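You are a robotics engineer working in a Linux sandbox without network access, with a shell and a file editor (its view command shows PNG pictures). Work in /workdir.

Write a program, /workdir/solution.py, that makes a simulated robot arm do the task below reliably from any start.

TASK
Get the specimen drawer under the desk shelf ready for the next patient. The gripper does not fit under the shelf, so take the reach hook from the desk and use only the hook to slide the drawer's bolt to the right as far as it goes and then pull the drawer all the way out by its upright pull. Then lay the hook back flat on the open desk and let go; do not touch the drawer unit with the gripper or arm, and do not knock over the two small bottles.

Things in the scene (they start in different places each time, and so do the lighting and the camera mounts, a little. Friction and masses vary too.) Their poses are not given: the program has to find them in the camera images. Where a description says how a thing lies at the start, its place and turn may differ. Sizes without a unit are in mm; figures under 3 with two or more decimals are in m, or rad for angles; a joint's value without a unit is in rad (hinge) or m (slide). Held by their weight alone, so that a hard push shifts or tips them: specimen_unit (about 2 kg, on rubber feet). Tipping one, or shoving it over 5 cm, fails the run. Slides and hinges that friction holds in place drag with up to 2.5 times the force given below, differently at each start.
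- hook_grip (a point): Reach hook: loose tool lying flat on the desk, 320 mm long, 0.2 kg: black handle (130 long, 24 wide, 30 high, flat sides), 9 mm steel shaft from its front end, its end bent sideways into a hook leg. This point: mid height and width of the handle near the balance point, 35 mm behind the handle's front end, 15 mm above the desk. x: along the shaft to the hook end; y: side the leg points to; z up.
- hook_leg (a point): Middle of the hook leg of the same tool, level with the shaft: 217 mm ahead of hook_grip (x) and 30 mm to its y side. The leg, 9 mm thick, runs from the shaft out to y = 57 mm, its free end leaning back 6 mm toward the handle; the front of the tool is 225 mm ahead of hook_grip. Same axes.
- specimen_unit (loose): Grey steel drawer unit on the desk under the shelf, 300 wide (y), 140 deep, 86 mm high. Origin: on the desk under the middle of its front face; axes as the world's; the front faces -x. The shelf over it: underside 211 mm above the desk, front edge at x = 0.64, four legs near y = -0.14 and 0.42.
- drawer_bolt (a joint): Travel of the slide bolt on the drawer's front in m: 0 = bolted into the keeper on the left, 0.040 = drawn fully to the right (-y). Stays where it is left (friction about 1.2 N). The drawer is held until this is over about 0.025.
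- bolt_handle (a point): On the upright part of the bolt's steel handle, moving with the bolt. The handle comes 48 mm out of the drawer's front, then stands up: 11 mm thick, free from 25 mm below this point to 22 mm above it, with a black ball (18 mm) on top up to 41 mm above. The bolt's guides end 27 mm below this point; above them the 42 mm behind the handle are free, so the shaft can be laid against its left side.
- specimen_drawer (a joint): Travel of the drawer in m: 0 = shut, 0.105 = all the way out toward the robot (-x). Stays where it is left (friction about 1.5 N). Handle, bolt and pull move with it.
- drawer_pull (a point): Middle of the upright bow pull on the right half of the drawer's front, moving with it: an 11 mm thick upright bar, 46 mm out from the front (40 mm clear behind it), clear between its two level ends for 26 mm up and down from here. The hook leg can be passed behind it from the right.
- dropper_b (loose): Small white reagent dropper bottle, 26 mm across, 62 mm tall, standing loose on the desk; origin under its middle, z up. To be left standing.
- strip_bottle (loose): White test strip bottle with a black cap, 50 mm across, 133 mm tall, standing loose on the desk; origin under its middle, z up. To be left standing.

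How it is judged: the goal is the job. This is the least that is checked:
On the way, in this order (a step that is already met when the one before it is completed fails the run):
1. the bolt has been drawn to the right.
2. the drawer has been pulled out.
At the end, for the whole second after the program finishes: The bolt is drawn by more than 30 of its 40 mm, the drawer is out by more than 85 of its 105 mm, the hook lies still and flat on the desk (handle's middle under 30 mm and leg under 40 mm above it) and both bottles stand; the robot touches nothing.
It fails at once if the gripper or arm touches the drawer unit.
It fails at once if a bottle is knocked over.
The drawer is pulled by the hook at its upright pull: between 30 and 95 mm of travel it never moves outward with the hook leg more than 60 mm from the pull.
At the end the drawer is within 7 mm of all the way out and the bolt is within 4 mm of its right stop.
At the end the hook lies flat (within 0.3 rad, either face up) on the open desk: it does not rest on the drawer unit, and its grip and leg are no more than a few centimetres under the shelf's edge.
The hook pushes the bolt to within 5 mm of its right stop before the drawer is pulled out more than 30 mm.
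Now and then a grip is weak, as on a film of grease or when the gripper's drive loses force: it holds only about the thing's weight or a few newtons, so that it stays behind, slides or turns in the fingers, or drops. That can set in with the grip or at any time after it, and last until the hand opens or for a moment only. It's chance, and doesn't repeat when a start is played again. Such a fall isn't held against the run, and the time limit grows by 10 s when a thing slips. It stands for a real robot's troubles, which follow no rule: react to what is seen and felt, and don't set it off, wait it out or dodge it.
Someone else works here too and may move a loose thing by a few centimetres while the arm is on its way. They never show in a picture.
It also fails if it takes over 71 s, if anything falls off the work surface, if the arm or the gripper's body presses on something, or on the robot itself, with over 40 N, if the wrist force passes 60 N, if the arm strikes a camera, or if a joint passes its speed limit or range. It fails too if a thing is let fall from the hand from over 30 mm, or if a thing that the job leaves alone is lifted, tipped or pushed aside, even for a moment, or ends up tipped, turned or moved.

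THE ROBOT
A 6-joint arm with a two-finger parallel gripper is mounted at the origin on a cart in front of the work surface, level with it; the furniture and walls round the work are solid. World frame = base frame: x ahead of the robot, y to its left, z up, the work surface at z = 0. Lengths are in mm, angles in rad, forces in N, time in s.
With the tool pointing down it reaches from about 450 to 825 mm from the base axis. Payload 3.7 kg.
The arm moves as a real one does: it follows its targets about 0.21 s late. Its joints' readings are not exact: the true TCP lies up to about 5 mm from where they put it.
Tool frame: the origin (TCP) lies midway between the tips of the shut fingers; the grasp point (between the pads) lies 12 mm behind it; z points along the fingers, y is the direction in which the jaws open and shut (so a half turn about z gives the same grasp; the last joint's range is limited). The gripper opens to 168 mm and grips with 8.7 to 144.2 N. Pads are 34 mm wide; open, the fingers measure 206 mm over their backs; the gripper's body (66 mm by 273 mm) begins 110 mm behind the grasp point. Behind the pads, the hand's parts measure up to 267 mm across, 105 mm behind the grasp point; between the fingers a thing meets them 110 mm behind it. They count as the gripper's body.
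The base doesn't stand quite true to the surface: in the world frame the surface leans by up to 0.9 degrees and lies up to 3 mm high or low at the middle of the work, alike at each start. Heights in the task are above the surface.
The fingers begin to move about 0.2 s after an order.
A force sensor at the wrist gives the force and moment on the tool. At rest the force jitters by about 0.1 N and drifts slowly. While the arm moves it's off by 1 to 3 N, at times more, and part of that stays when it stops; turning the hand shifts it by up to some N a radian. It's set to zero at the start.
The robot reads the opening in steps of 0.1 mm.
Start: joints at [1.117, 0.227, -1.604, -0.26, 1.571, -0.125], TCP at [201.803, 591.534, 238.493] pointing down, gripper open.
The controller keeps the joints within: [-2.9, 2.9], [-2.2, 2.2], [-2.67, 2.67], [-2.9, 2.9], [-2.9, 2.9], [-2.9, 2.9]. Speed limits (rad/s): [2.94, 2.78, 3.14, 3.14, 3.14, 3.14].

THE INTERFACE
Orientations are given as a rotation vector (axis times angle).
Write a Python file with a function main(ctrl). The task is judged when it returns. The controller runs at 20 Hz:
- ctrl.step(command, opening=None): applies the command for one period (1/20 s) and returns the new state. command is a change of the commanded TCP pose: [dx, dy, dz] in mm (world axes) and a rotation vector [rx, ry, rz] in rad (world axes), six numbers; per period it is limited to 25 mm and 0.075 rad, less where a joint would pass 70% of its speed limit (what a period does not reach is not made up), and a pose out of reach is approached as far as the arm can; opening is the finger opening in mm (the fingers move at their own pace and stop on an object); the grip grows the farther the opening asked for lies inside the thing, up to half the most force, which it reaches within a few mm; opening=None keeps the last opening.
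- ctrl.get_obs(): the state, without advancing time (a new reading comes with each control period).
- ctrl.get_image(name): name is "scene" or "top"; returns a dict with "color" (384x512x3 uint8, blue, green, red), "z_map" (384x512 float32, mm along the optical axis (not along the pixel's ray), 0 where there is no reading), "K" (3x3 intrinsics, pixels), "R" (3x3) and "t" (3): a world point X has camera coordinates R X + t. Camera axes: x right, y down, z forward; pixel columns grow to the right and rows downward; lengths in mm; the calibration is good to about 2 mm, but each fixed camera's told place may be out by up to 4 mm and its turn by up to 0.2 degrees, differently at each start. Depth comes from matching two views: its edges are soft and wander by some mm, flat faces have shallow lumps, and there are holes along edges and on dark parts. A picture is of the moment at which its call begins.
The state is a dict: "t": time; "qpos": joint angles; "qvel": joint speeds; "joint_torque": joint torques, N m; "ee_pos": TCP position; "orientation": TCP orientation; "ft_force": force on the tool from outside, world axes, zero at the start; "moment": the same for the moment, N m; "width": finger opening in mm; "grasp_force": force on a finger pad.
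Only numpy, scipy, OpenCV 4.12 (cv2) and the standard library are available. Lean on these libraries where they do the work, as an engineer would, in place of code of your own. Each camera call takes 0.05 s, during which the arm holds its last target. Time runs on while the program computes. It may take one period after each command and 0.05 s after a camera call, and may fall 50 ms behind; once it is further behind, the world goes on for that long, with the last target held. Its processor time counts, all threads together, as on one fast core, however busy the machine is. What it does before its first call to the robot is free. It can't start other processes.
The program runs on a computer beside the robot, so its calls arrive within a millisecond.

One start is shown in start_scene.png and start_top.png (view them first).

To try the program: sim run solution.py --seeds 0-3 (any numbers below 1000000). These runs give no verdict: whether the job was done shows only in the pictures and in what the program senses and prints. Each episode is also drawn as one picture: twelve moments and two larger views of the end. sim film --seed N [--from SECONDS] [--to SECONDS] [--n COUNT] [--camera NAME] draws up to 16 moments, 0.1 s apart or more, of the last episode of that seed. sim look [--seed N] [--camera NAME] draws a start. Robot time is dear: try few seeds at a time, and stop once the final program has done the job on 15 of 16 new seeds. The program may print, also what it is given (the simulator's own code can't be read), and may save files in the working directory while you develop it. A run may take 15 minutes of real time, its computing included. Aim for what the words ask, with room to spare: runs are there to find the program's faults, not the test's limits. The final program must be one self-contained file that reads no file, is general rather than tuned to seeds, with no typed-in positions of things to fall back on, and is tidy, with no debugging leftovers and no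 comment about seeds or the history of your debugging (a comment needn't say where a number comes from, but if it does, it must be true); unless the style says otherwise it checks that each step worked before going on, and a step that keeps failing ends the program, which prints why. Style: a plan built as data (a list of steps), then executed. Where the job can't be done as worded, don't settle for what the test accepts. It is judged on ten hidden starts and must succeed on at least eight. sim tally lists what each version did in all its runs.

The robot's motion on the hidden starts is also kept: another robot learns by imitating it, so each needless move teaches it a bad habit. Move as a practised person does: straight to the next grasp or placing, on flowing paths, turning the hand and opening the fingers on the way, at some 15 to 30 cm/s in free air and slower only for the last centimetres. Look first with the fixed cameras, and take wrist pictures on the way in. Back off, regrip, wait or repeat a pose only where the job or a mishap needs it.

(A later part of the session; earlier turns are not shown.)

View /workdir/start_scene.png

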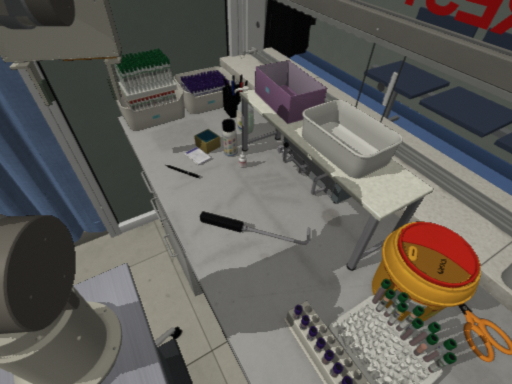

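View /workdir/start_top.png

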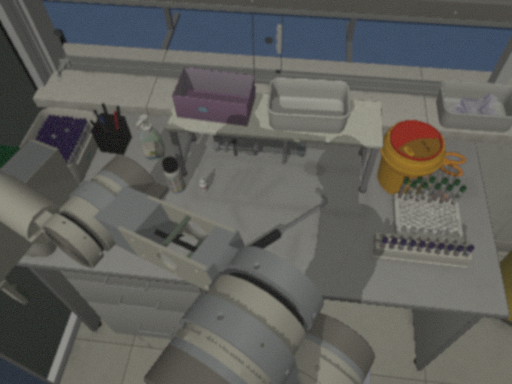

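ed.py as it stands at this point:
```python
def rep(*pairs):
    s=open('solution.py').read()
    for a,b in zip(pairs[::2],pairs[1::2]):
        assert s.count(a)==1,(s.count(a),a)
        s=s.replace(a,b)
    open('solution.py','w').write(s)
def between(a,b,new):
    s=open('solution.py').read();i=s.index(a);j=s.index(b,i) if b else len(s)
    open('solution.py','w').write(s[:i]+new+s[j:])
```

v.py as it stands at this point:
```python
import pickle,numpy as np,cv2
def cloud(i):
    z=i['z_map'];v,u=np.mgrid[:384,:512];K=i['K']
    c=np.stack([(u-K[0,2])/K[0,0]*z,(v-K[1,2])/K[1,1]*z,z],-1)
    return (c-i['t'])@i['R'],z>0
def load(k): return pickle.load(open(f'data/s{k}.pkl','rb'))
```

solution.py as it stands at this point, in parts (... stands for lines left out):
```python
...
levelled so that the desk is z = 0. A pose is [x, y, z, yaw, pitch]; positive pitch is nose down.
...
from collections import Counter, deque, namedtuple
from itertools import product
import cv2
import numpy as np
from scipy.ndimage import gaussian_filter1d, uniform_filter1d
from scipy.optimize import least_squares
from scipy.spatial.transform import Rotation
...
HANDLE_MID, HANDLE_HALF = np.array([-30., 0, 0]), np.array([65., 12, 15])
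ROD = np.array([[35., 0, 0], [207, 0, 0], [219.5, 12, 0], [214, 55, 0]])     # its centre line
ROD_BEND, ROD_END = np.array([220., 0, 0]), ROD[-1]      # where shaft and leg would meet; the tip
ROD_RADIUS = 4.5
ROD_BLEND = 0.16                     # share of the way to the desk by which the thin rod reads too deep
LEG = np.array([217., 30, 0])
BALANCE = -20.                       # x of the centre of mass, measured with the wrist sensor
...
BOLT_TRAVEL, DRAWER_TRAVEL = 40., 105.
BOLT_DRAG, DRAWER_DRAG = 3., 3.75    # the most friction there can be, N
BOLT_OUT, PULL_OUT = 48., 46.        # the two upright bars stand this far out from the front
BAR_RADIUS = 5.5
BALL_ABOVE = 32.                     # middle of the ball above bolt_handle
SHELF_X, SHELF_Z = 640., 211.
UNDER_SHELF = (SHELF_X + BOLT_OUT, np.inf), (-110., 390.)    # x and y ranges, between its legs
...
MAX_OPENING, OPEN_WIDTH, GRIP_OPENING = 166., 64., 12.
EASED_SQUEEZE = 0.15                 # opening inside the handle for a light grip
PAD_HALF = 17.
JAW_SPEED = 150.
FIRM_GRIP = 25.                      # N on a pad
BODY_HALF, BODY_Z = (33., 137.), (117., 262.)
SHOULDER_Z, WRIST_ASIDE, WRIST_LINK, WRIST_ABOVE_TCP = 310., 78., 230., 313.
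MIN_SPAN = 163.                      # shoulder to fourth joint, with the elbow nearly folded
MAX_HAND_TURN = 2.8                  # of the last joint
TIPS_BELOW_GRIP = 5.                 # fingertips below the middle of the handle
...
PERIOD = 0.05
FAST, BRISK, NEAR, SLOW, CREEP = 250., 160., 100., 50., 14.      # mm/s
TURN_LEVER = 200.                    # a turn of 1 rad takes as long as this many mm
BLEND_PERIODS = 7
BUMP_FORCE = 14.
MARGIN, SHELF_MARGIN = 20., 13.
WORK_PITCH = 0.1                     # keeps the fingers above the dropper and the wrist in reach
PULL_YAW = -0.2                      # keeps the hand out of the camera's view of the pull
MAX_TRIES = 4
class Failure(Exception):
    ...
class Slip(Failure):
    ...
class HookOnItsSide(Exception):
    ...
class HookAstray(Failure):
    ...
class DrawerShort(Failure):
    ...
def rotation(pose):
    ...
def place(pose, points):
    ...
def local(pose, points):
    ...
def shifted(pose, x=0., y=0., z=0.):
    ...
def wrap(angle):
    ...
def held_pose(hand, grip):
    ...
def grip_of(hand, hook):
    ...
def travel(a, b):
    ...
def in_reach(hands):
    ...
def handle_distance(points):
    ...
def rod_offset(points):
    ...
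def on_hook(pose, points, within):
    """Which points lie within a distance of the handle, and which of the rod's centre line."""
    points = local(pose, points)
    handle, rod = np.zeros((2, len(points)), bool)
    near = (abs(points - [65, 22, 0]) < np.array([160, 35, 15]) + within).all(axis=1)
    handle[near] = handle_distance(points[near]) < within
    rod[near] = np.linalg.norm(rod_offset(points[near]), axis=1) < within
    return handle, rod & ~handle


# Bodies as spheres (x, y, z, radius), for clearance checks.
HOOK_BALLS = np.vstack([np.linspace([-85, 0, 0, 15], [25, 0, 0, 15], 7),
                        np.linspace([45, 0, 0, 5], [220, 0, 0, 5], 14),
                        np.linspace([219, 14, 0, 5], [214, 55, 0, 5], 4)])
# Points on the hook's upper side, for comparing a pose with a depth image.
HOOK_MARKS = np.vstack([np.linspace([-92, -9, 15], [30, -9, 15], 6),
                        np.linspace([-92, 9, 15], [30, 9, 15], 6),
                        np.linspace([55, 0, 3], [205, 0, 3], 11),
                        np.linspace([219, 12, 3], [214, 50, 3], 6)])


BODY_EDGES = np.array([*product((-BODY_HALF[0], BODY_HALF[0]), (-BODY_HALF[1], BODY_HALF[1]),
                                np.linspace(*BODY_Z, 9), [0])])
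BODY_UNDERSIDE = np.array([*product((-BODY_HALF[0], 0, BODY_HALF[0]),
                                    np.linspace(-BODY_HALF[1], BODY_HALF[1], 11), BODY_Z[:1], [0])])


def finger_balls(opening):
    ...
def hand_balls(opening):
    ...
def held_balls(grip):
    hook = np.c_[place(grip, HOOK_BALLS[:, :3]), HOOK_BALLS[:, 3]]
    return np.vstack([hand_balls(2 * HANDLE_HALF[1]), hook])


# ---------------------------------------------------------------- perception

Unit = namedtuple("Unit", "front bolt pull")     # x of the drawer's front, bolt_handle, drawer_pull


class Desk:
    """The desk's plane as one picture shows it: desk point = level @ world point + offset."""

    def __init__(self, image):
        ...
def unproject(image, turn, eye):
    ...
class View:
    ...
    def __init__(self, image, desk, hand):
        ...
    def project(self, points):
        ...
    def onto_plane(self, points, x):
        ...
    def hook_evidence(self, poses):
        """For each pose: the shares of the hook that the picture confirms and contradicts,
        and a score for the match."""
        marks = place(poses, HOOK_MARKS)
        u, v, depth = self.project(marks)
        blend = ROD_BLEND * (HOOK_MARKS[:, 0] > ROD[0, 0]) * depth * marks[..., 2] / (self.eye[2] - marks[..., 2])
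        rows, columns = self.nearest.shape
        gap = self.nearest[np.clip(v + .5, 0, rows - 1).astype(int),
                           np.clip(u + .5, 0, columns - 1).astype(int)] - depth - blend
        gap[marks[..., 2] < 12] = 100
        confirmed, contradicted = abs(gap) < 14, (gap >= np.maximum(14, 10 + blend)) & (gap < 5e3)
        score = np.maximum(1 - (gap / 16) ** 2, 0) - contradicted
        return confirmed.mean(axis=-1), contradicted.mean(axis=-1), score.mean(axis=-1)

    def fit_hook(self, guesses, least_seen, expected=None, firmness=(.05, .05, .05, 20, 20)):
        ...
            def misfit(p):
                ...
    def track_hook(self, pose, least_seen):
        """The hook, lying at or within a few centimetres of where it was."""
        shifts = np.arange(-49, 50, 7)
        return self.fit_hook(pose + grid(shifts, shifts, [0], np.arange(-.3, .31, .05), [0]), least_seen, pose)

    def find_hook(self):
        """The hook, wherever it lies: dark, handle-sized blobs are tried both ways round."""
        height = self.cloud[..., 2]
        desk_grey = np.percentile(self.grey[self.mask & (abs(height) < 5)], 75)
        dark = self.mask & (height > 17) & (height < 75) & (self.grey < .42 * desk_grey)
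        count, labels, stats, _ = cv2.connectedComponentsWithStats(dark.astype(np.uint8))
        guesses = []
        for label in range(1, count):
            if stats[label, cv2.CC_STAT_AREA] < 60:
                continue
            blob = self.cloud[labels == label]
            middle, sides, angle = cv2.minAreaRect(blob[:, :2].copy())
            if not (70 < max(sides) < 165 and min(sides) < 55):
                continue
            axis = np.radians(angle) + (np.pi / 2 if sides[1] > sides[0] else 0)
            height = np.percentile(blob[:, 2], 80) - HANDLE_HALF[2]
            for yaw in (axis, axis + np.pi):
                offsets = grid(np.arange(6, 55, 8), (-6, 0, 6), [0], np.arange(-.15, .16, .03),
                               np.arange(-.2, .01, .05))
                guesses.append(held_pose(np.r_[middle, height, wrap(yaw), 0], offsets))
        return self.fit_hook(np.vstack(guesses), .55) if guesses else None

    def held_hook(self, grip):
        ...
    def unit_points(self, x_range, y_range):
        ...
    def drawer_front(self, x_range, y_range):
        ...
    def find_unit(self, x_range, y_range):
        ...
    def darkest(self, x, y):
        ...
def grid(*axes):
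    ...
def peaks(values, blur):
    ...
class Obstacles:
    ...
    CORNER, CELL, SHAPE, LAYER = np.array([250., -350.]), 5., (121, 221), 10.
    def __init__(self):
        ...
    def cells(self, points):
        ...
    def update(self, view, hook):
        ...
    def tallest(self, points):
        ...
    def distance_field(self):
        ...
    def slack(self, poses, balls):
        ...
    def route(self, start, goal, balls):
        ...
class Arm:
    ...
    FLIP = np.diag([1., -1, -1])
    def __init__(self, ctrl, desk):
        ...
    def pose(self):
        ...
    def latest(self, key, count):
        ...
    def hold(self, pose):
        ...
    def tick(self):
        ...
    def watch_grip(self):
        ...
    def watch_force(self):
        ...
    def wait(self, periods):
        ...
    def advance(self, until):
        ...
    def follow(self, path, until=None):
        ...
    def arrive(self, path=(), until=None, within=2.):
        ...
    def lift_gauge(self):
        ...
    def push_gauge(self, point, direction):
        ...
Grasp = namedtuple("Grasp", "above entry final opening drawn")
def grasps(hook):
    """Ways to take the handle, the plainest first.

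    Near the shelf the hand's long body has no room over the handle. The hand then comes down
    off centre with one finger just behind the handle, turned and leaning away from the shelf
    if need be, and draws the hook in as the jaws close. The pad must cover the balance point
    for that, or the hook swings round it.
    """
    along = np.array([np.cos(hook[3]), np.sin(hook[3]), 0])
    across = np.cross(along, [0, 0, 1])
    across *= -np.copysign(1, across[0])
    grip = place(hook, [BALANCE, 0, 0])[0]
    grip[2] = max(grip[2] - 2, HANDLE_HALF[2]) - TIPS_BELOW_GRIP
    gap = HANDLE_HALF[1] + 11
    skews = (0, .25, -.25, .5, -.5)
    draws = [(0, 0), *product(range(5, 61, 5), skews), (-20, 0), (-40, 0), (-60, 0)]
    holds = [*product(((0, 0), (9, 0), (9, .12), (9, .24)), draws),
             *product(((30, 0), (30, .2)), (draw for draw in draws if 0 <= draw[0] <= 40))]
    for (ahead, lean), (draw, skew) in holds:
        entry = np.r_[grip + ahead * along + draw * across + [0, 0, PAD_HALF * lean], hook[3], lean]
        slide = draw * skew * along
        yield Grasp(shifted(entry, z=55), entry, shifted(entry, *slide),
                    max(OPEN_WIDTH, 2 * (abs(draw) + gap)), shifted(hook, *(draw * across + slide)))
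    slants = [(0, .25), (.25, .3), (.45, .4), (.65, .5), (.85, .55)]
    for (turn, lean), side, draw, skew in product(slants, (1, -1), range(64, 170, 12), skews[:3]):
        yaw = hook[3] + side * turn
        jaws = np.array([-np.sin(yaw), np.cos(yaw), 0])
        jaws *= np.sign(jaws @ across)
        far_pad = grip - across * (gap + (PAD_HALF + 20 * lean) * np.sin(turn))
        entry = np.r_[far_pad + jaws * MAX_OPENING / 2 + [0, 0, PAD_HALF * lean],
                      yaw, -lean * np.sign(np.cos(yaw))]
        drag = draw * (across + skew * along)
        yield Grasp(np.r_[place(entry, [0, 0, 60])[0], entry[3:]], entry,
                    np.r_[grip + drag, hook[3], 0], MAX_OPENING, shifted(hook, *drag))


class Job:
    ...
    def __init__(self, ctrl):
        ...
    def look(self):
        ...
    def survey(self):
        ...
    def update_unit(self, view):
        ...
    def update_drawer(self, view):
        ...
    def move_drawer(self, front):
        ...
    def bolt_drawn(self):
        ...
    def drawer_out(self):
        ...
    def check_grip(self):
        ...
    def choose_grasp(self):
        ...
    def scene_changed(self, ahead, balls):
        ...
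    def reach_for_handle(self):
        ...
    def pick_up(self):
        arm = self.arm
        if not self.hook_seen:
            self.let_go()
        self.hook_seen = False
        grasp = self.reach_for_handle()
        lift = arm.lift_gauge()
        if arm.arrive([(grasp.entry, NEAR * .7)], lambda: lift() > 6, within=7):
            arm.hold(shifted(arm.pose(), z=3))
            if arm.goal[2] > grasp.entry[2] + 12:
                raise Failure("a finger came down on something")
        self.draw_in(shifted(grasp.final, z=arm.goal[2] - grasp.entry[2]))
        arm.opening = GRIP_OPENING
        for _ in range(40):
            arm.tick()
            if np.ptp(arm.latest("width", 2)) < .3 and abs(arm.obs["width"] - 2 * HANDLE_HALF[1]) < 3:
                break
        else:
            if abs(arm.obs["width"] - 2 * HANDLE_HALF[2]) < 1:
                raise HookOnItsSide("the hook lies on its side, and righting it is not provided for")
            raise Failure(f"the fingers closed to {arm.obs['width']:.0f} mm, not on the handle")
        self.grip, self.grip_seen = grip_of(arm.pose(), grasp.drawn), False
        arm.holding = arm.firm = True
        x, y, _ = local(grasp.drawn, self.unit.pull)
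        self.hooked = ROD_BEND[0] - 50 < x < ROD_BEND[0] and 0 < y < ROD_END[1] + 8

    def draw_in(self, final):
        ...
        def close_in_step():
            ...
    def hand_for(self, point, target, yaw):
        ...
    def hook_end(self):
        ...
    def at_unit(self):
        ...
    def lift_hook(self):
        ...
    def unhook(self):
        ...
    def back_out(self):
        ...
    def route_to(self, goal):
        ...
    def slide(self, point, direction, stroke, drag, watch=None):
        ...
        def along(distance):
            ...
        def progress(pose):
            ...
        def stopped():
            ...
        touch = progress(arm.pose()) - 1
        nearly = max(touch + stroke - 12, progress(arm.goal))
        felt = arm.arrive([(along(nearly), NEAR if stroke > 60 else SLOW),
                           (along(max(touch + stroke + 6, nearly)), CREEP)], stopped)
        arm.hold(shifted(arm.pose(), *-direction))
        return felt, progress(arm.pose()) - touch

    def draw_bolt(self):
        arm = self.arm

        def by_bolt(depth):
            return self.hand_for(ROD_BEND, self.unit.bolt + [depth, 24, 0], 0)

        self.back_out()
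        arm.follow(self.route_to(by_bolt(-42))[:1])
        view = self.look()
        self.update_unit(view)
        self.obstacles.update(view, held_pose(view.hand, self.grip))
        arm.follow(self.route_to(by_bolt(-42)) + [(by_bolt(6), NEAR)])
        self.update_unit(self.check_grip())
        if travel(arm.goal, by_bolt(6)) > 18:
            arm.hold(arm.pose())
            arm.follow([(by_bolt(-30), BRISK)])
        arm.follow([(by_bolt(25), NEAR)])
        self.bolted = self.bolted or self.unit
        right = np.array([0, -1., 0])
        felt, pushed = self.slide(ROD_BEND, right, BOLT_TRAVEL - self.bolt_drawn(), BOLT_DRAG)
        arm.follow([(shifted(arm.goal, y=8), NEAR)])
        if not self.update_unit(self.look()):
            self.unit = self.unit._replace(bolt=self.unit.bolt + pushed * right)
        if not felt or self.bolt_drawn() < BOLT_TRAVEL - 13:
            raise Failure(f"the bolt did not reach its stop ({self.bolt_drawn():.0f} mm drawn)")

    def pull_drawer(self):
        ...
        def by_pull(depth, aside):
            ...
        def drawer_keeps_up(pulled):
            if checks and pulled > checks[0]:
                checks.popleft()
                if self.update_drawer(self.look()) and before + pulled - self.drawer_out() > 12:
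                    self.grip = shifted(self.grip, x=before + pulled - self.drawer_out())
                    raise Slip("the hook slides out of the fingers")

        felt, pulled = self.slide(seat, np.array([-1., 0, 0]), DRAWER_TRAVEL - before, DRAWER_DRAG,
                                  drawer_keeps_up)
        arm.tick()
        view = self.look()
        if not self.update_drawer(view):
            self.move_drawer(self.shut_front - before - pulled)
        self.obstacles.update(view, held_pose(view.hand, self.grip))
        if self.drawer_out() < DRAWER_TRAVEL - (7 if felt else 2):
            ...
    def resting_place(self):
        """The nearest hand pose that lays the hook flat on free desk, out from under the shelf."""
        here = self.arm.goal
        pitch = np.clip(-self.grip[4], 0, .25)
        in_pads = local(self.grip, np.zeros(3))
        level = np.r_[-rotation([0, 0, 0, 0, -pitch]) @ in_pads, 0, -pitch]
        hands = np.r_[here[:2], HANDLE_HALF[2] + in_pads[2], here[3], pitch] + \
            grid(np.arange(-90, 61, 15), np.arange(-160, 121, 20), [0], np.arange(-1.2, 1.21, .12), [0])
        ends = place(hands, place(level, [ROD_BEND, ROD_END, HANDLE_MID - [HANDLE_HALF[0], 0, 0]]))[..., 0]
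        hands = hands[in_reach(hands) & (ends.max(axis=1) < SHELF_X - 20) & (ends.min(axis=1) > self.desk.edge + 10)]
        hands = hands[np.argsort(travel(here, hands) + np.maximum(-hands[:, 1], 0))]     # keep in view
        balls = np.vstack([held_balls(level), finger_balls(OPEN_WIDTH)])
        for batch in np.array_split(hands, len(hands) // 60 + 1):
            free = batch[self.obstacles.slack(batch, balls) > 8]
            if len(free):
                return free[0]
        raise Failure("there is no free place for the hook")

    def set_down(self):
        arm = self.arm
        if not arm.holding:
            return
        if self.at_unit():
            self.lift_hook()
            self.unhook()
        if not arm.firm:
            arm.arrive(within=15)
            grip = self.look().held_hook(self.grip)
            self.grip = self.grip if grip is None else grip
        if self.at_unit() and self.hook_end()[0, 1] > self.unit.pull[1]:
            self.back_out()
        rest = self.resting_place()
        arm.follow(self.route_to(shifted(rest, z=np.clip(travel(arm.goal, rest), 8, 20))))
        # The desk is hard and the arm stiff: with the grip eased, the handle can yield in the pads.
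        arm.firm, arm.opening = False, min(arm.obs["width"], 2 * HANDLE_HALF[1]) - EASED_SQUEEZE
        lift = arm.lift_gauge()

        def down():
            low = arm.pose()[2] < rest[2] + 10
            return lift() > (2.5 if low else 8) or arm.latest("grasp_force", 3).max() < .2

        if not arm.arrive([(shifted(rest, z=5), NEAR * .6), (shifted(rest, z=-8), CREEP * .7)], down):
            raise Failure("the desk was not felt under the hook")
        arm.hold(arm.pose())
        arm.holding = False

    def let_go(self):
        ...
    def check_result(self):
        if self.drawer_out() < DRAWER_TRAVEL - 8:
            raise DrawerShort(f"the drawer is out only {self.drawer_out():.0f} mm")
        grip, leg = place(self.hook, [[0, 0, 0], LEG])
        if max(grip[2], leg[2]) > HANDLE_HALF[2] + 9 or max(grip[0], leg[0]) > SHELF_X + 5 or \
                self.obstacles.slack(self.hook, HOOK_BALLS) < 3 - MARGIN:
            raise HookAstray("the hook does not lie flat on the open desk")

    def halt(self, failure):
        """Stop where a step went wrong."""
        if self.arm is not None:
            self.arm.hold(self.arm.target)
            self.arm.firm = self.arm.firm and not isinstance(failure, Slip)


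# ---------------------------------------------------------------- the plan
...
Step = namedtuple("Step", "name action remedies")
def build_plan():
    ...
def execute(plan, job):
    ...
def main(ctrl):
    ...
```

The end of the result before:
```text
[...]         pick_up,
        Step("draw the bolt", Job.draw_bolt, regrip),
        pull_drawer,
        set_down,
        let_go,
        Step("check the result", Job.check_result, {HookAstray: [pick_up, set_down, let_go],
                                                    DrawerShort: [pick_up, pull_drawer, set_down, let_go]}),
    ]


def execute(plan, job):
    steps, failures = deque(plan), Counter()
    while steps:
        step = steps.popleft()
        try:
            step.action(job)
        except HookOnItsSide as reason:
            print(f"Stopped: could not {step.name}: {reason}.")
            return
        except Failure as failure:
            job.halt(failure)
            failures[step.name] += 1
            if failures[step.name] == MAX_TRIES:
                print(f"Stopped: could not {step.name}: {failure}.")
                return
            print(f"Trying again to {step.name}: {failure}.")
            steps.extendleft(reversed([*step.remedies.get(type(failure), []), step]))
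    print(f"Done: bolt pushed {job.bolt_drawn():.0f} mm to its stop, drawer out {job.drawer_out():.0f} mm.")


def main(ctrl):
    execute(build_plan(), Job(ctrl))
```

```bash
cd /workdir; python3 - <<'E'
from ed import *
rep('''    def draw_bolt(self):
        arm = self.arm

        def by_bolt(depth):
            return self.hand_for(ROD_BEND, self.unit.bolt + [depth, 24, 0], 0)

        self.back_out()
''','''    def bolt_yaw(self):
        """How far to angle the hook at the bolt to keep the hand off the bottles on its left."""
        balls = held_balls(self.grip)[:-9]       # the hook's end is meant to come close
        yaws = (0, .12, .24)
        slacks = [self.obstacles.slack(np.array([self.hand_for(ROD_BEND, self.unit.bolt + [depth, 24, 0], yaw)
                                                 for depth in (-42, -10, 25)]), balls).min() for yaw in yaws]
        return yaws[np.argmax(np.minimum(slacks, -4))]

    def draw_bolt(self):
        arm = self.arm

        def by_bolt(depth):
            return self.hand_for(ROD_BEND, self.unit.bolt + [depth, 24, 0], yaw)

        self.back_out()
        yaw = self.bolt_yaw()
''','''        self.obstacles.update(view, held_pose(view.hand, self.grip))
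        arm.follow(self.route_to(by_bolt(-42)) +''','''        self.obstacles.update(view, held_pose(view.hand, self.grip))
        yaw = self.bolt_yaw()
        arm.follow(self.route_to(by_bolt(-42)) +''',
'(.65, .5), (.85, .55)]','(.65, .5), (.85, .55), (1.1, .55)]',
'''            height = np.percentile(blob[:, 2], 80) - HANDLE_HALF[2]
            for yaw in (axis, axis + np.pi):
                offsets = grid(np.arange(6, 55, 8), (-6, 0, 6), [0], np.arange(-.15, .16, .03),
                               np.arange(-.2, .01, .05))
                guesses.append(held_pose(np.r_[middle, height, wrap(yaw), 0], offsets))
''','''            z = np.percentile(blob[:, 2], 80) - HANDLE_HALF[2]
            guesses += [held_pose(np.r_[middle, z, wrap(yaw), 0], offsets) for yaw in (axis, axis + np.pi)]
''','''        guesses = []
''','''        offsets = grid(np.arange(6, 55, 8), (-6, 0, 6), [0], np.arange(-.15, .16, .03),
                       np.arange(-.2, .01, .05))
        guesses = []
''')
E
cat > cov.py <<'E'
exec(open('g.py').read().split('for k in')[0])
for k in range(20):
    J=S.Job(C(pickle.load(open(f'data/s{k}.pkl','rb')),0));J.survey();g=J.choose_grasp();J.grip=S.grip_of(g.final,g.drawn);print(J.bolt_yaw(),end=' ')
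J=S.Job(C(pickle.load(open(f'data/s0.pkl','rb')),0));J.survey()
print()
for yaw in np.arange(-3,3.1,.3):
    s=''
    for x in range(400,641,20):
        r='.'
        for y in (130,60,200,0):
            h=np.array([x,y,15,yaw,0]);P=S.place(h,S.HOOK_BALLS[:,:3])
            if P[:,0].max()>650 or P[:,0].min()<320 or J.obstacles.slack(h,S.HOOK_BALLS)<0:continue
            J.hook=h
            try:
                g=J.choose_grasp();r='u' if g.entry[3]==g.final[3] else 's'
                try:J.obstacles.route(J.arm.goal,g.above,S.hand_balls(g.opening))
                except S.Failure:r='R'
            except S.Failure:r='X'
            break
        s+=r
    print('%5.1f'%yaw,s)
E
OMP_NUM_THREADS=1 python3 cov.py
cat > sp.py <<'E'
import pickle,glob,numpy as np,cv2
F=sorted(glob.glob('logs/*'));im=np.full((150*len(F),1800,3),255,'u1')
for k,f in enumerate(F):
    L,I=pickle.load(open(f,'rb'));t=np.array([l['t'] for l in L]);p=np.array([l['ee_pos'] for l in L]);v=np.linalg.norm(np.diff(p,axis=0),axis=1)/np.diff(t)
    for y,c in((v*.45,(0,0,0)),(np.array([l['width'] for l in L[1:]])*.7,(0,160,0)),(p[1:,2]*.5,(255,0,0))):cv2.polylines(im,[np.c_[t[1:]*80,150*k+145-y].astype('i4')],False,c)
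    cv2.putText(im,f,(1600,150*k+20),0,.5,(0,0,255))
    g=np.array([l['grasp_force'] for l in L]);j=np.flatnonzero(g>3)[-1];a=np.flatnonzero(g>50)[0]
    print(f,'grasp z %.1f release z %.1f'%(p[a,2],p[j,2]),'Fz',[round(l['ft_force'][2],1) for l in L[j-7:j+3]].__repr__().replace('np.float64',''),'dips',[(round(t[i],2),round(g[i])) for i in range(1,j-30) if g[i]<60 and g[i-1]>65])
cv2.imwrite('a.png',im)
E
python3 sp.py
```

View /workdir/a.png

```text
0 0 0 0 0 0 0 0 0 0 0 0 0 0 0 0 0 0 0 0 
 -3.0 .......XX....
 -2.7 ......uuu....
 -2.4 .....uuuus...
 -2.1 ..uuuuuusss..
 -1.8 uuuuuuuusssX.
 -1.5 uuuuuuuuss...
 -1.2 uuuuuuu......
 -0.9 uuuu.........
 -0.6 uuu..........
 -0.3 .u...........
 -0.0 .u...........
  0.3 .u...........
  0.6 uuuu.........
  0.9 uuuuuu.......
  1.2 uuuuuuuuu....
  1.5 uuuuuuuusssX.
  1.8 ..uuuuuusssX.
  2.1 ....uuuusss..
  2.4 ......uuus...
  2.7 .......uu....
  3.0 .......uu....
logs/log_11379.pkl grasp z 13.2 release z 14.8 Fz [(-1.5), (-1.5), (0.2), (4.6), (21.0), (25.3), (19.0), (4.0), (-0.2), (-0.2)] dips [(np.float64(16.75), 21), (np.float64(20.8), 44), (np.float64(25.5), 14)]
logs/log_19714.pkl grasp z 11.6 release z 70.1 Fz [(-1.9), (-2.7), (-2.6), (-2.6), (-3.1), (-2.0), (-2.0), (-1.3), (0.7), (1.1)] dips []
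logs/log_23012.pkl grasp z 13.6 release z 14.9 Fz [(-2.5), (-2.7), (-1.2), (3.1), (18.5), (26.8), (16.9), (4.6), (0.0), (-0.4)] dips [(np.float64(5.68), 0)]
logs/log_4653.pkl grasp z 11.0 release z 12.0 Fz [(7.4), (7.3), (7.3), (7.4), (7.4), (7.3), (7.3), (7.3)] dips [(np.float64(8.31), 0), (np.float64(12.76), 0), (np.float64(18.26), 0), (np.float64(23.83), 0)]
logs/log_4859.pkl grasp z 11.7 release z 10.9 Fz [(-1.7), (-1.9), (-0.9), (4.3), (17.7), (26.0), (14.3), (7.1), (0.2), (-0.4)] dips [(np.float64(13.9), 15)]
logs/log_6383.pkl grasp z 10.0 release z 11.3 Fz [(-1.8), (-1.7), (-2.0), (1.6), (4.5), (22.7), (10.4), (1.0), (-0.2), (-0.1)] dips [(np.float64(6.54), 15)]
logs/log_9116.pkl grasp z 10.4 release z 8.6 Fz [(-2.6), (-2.1), (-2.1), (0.5), (4.6), (14.9), (7.6), (0.8), (-0.3), (-0.1)] dips [(np.float64(12.17), 0)]
```

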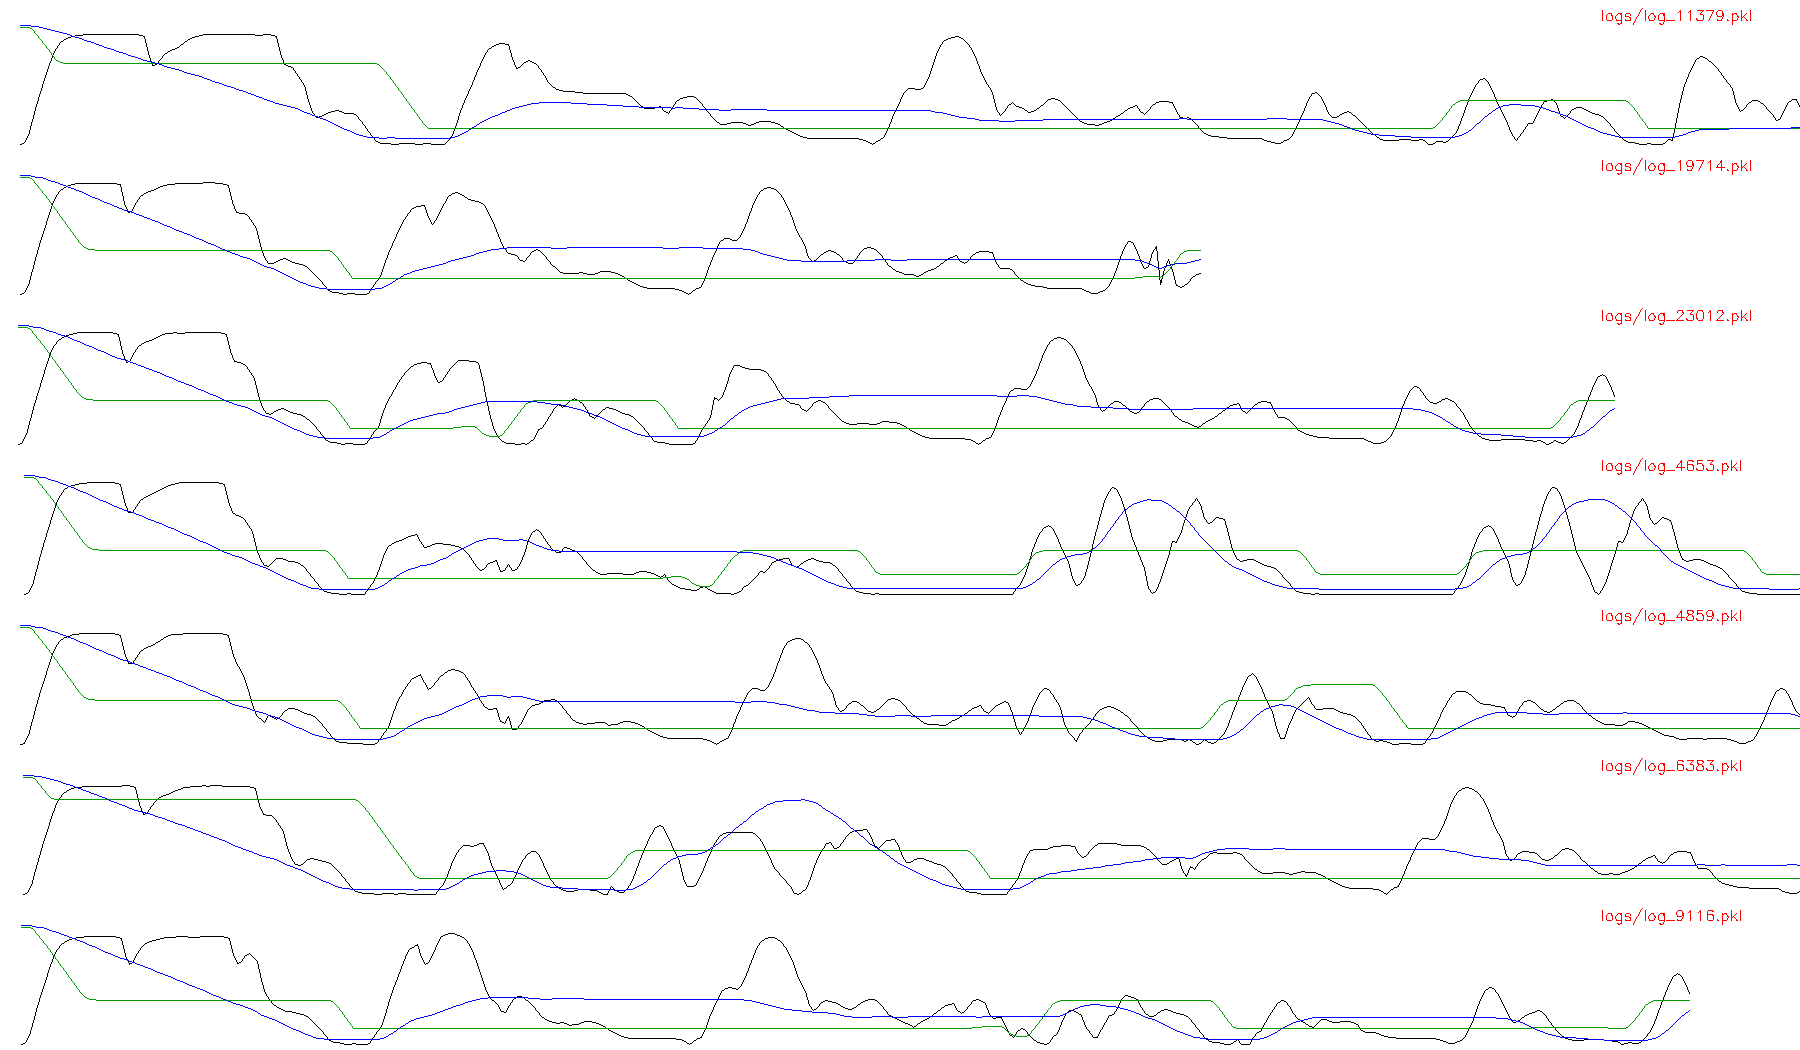

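```bash
cd /workdir; python3 - <<'E'
from ed import *
between('        # The desk is hard and','        if not arm.arrive([(shifted(rest, z=5)','''        lift = arm.lift_gauge()
        eased = min(arm.obs["width"], 2 * HANDLE_HALF[1]) - EASED_SQUEEZE

        def down():
            height = arm.pose()[2] - rest[2]
            if height > 28:
                return False
            # The desk is hard and the arm stiff: with the grip eased, the handle can yield in the pads.
            arm.firm, arm.opening = False, eased
            return lift() > (2.5 if height < 10 else 8) or arm.latest("grasp_force", 3).max() < .2

''')
rep('''        blend = ROD_BLEND * (HOOK_MARKS[:, 0] > ROD[0, 0]) * depth * marks[..., 2] / (self.eye[2] - marks[..., 2])
''','''        to_desk = depth * marks[..., 2] / (self.eye[2] - marks[..., 2])
        blend = ROD_BLEND * to_desk * (HOOK_MARKS[:, 0] > ROD[0, 0])
''','''        hands = hands[in_reach(hands) & (ends.max(axis=1) < SHELF_X - 20) & (ends.min(axis=1) > self.desk.edge + 10)]
''','''        on_open_desk = ((ends > self.desk.edge + 10) & (ends < SHELF_X - 20)).all(axis=1)
        hands = hands[in_reach(hands) & on_open_desk]
''','''        return self.fit_hook(pose + grid(shifts, shifts, [0], np.arange(-.3, .31, .05), [0]), least_seen, pose)
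''','''        offsets = grid(shifts, shifts, [0], np.arange(-.3, .31, .05), [0])
        return self.fit_hook(pose + offsets, least_seen, pose)
''','''# Points on the hook's upper side, for comparing a pose with a depth image.
HOOK_MARKS = np.vstack([np.linspace([-92, -9, 15], [30, -9, 15], 6),
                        np.linspace([-92, 9, 15], [30, 9, 15], 6),
                        np.linspace([55, 0, 3], [205, 0, 3], 11),
                        np.linspace([219, 12, 3], [214, 50, 3], 6)])


''','','''Unit = namedtuple(''','''# Points on the hook's upper side, for comparing a pose with a depth image.
HOOK_MARKS = np.vstack([np.linspace([-92, -9, 15], [30, -9, 15], 6),
                        np.linspace([-92, 9, 15], [30, 9, 15], 6),
                        np.linspace([55, 0, 3], [205, 0, 3], 11),
                        np.linspace([219, 12, 3], [214, 50, 3], 6)])

Unit = namedtuple(''','''    def halt(self, failure):
        """Stop where a step went wrong."""
''','''    def halt(self, failure):
        """Stop where a step went wrong. After a slip the grip is no longer trusted."""
''')
E
awk 'length>112' solution.py; sim run solution.py --seeds 100-115 | grep -v printed
```

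```text
seed 100: ran (19.78 s, 0.18 s of it while the program computed)
  peaks (forces smoothed over 0.04 s; joint_speed as a share of its limit): {'wrist_N': 9.08, 'joint_speed': 0.42}
    Done: bolt pushed 36 mm to its stop, drawer out 104 mm.
seed 101: ran (18.35 s, 0.1 s of it while the program computed)
  peaks (forces smoothed over 0.04 s; joint_speed as a share of its limit): {'wrist_N': 23.43, 'joint_speed': 0.33}
    Done: bolt pushed 33 mm to its stop, drawer out 107 mm.
seed 102: ran (18.57 s, 0.12 s of it while the program computed)
  peaks (forces smoothed over 0.04 s; joint_speed as a share of its limit): {'wrist_N': 21.41, 'joint_speed': 0.45}; upsets: ['reach_hook was moved 26 mm at 2.4 s']
    Done: bolt pushed 35 mm to its stop, drawer out 105 mm.
seed 103: ran (18.16 s, 0.11 s of it while the program computed)
  peaks (forces smoothed over 0.04 s; joint_speed as a share of its limit): {'wrist_N': 26.52, 'joint_speed': 0.33}; upsets: ['reach_hook was moved 18 mm at 2.4 s']
    Done: bolt pushed 34 mm to its stop, drawer out 105 mm.
seed 104: ran (19.6 s, 0.1 s of it while the program computed)
  peaks (forces smoothed over 0.04 s; joint_speed as a share of its limit): {'wrist_N': 19.03, 'joint_speed': 0.42}
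    Done: bolt pushed 37 mm to its stop, drawer out 107 mm.
seed 105: ran (18.67 s, 0.12 s of it while the program computed)
  peaks (forces smoothed over 0.04 s; joint_speed as a share of its limit): {'wrist_N': 23.78, 'joint_speed': 0.33}; upsets: ['reach_hook was moved 29 mm at 2.6 s']
    Done: bolt pushed 39 mm to its stop, drawer out 103 mm.
seed 106: ran (31.76 s, 0.11 s of it while the program computed)
  peaks (forces smoothed over 0.04 s; joint_speed as a share of its limit): {'wrist_N': 17.11, 'joint_speed': 0.42}
    Trying again to pull the drawer out: the drawer came out only 103 mm.
    Trying again to pull the drawer out: the arm did not reach its target.
    Trying again to pull the drawer out: the hook met nothing.
    Stopped: could not pull the drawer out: the drawer came out only 76 mm.
seed 107: ran (18.52 s, 0.12 s of it while the program computed)
  peaks (forces smoothed over 0.04 s; joint_speed as a share of its limit): {'wrist_N': 22.63, 'joint_speed': 0.4}
    Done: bolt pushed 36 mm to its stop, drawer out 106 mm.
seed 108: ran (17.68 s, 0.13 s of it while the program computed)
  peaks (forces smoothed over 0.04 s; joint_speed as a share of its limit): {'wrist_N': 15.48, 'joint_speed': 0.29}; upsets: ['reach_hook was moved 27 mm at 2.2 s']
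    Done: bolt pushed 35 mm to its stop, drawer out 105 mm.
seed 109: ran (18.65 s, 0.1 s of it while the program computed)
  peaks (forces smoothed over 0.04 s; joint_speed as a share of its limit): {'wrist_N': 21.05, 'joint_speed': 0.3}
    Done: bolt pushed 38 mm to its stop, drawer out 106 mm.
seed 110: ran (18.85 s, 0.1 s of it while the program computed)
  peaks (forces smoothed over 0.04 s; joint_speed as a share of its limit): {'wrist_N': 22.96, 'joint_speed': 0.42}
    Done: bolt pushed 38 mm to its stop, drawer out 105 mm.
seed 111: ran (28.47 s, 0.07 s of it while the program computed)
  peaks (forces smoothed over 0.04 s; joint_speed as a share of its limit): {'wrist_N': 24.79, 'joint_speed': 0.4}
    Trying again to pull the drawer out: the drawer came out only 103 mm.
    Done: bolt pushed 37 mm to its stop, drawer out 106 mm.
seed 112: ran (18.15 s, 0.1 s of it while the program computed)
  peaks (forces smoothed over 0.04 s; joint_speed as a share of its limit): {'wrist_N': 20.74, 'joint_speed': 0.41}
    Done: bolt pushed 39 mm to its stop, drawer out 107 mm.
seed 113: ran (20.02 s, 0.07 s of it while the program computed)
  peaks (forces smoothed over 0.04 s; joint_speed as a share of its limit): {'wrist_N': 23.54, 'joint_speed': 0.32}
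    Done: bolt pushed 39 mm to its stop, drawer out 106 mm.
seed 114: ran (17.97 s, 0.12 s of it while the program computed)
  peaks (forces smoothed over 0.04 s; joint_speed as a share of its limit): {'wrist_N': 22.13, 'joint_speed': 0.39}
    Done: bolt pushed 35 mm to its stop, drawer out 106 mm.
seed 115: ran (20.07 s, 0.12 s of it while the program computed)
  peaks (forces smoothed over 0.04 s; joint_speed as a share of its limit): {'wrist_N': 26.27, 'joint_speed': 0.41}
    Done: bolt pushed 38 mm to its stop, drawer out 105 mm.
seed 100 drawn, picture: /workdir/pics/film_69_100.png
seed 101 drawn, picture: /workdir/pics/film_69_101.png
seed 102 drawn, picture: /workdir/pics/film_69_102.png
seed 103 drawn, picture: /workdir/pics/film_69_103.png
seed 104 drawn, picture: /workdir/pics/film_69_104.png
seed 105 drawn, picture: /workdir/pics/film_69_105.png
seed 106 drawn, picture: /workdir/pics/film_69_106.png
seed 107 drawn, picture: /workdir/pics/film_69_107.png
seed 108 drawn, picture: /workdir/pics/film_69_108.png
seed 109 drawn, picture: /workdir/pics/film_69_109.png
seed 110 drawn, picture: /workdir/pics/film_69_110.png
seed 111 drawn, picture: /workdir/pics/film_69_111.png
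seed 112 drawn, picture: /workdir/pics/film_69_112.png
seed 113 drawn, picture: /workdir/pics/film_69_113.png
seed 114 drawn, picture: /workdir/pics/film_69_114.png
seed 115 drawn, picture: /workdir/pics/film_69_115.png
16 run
```

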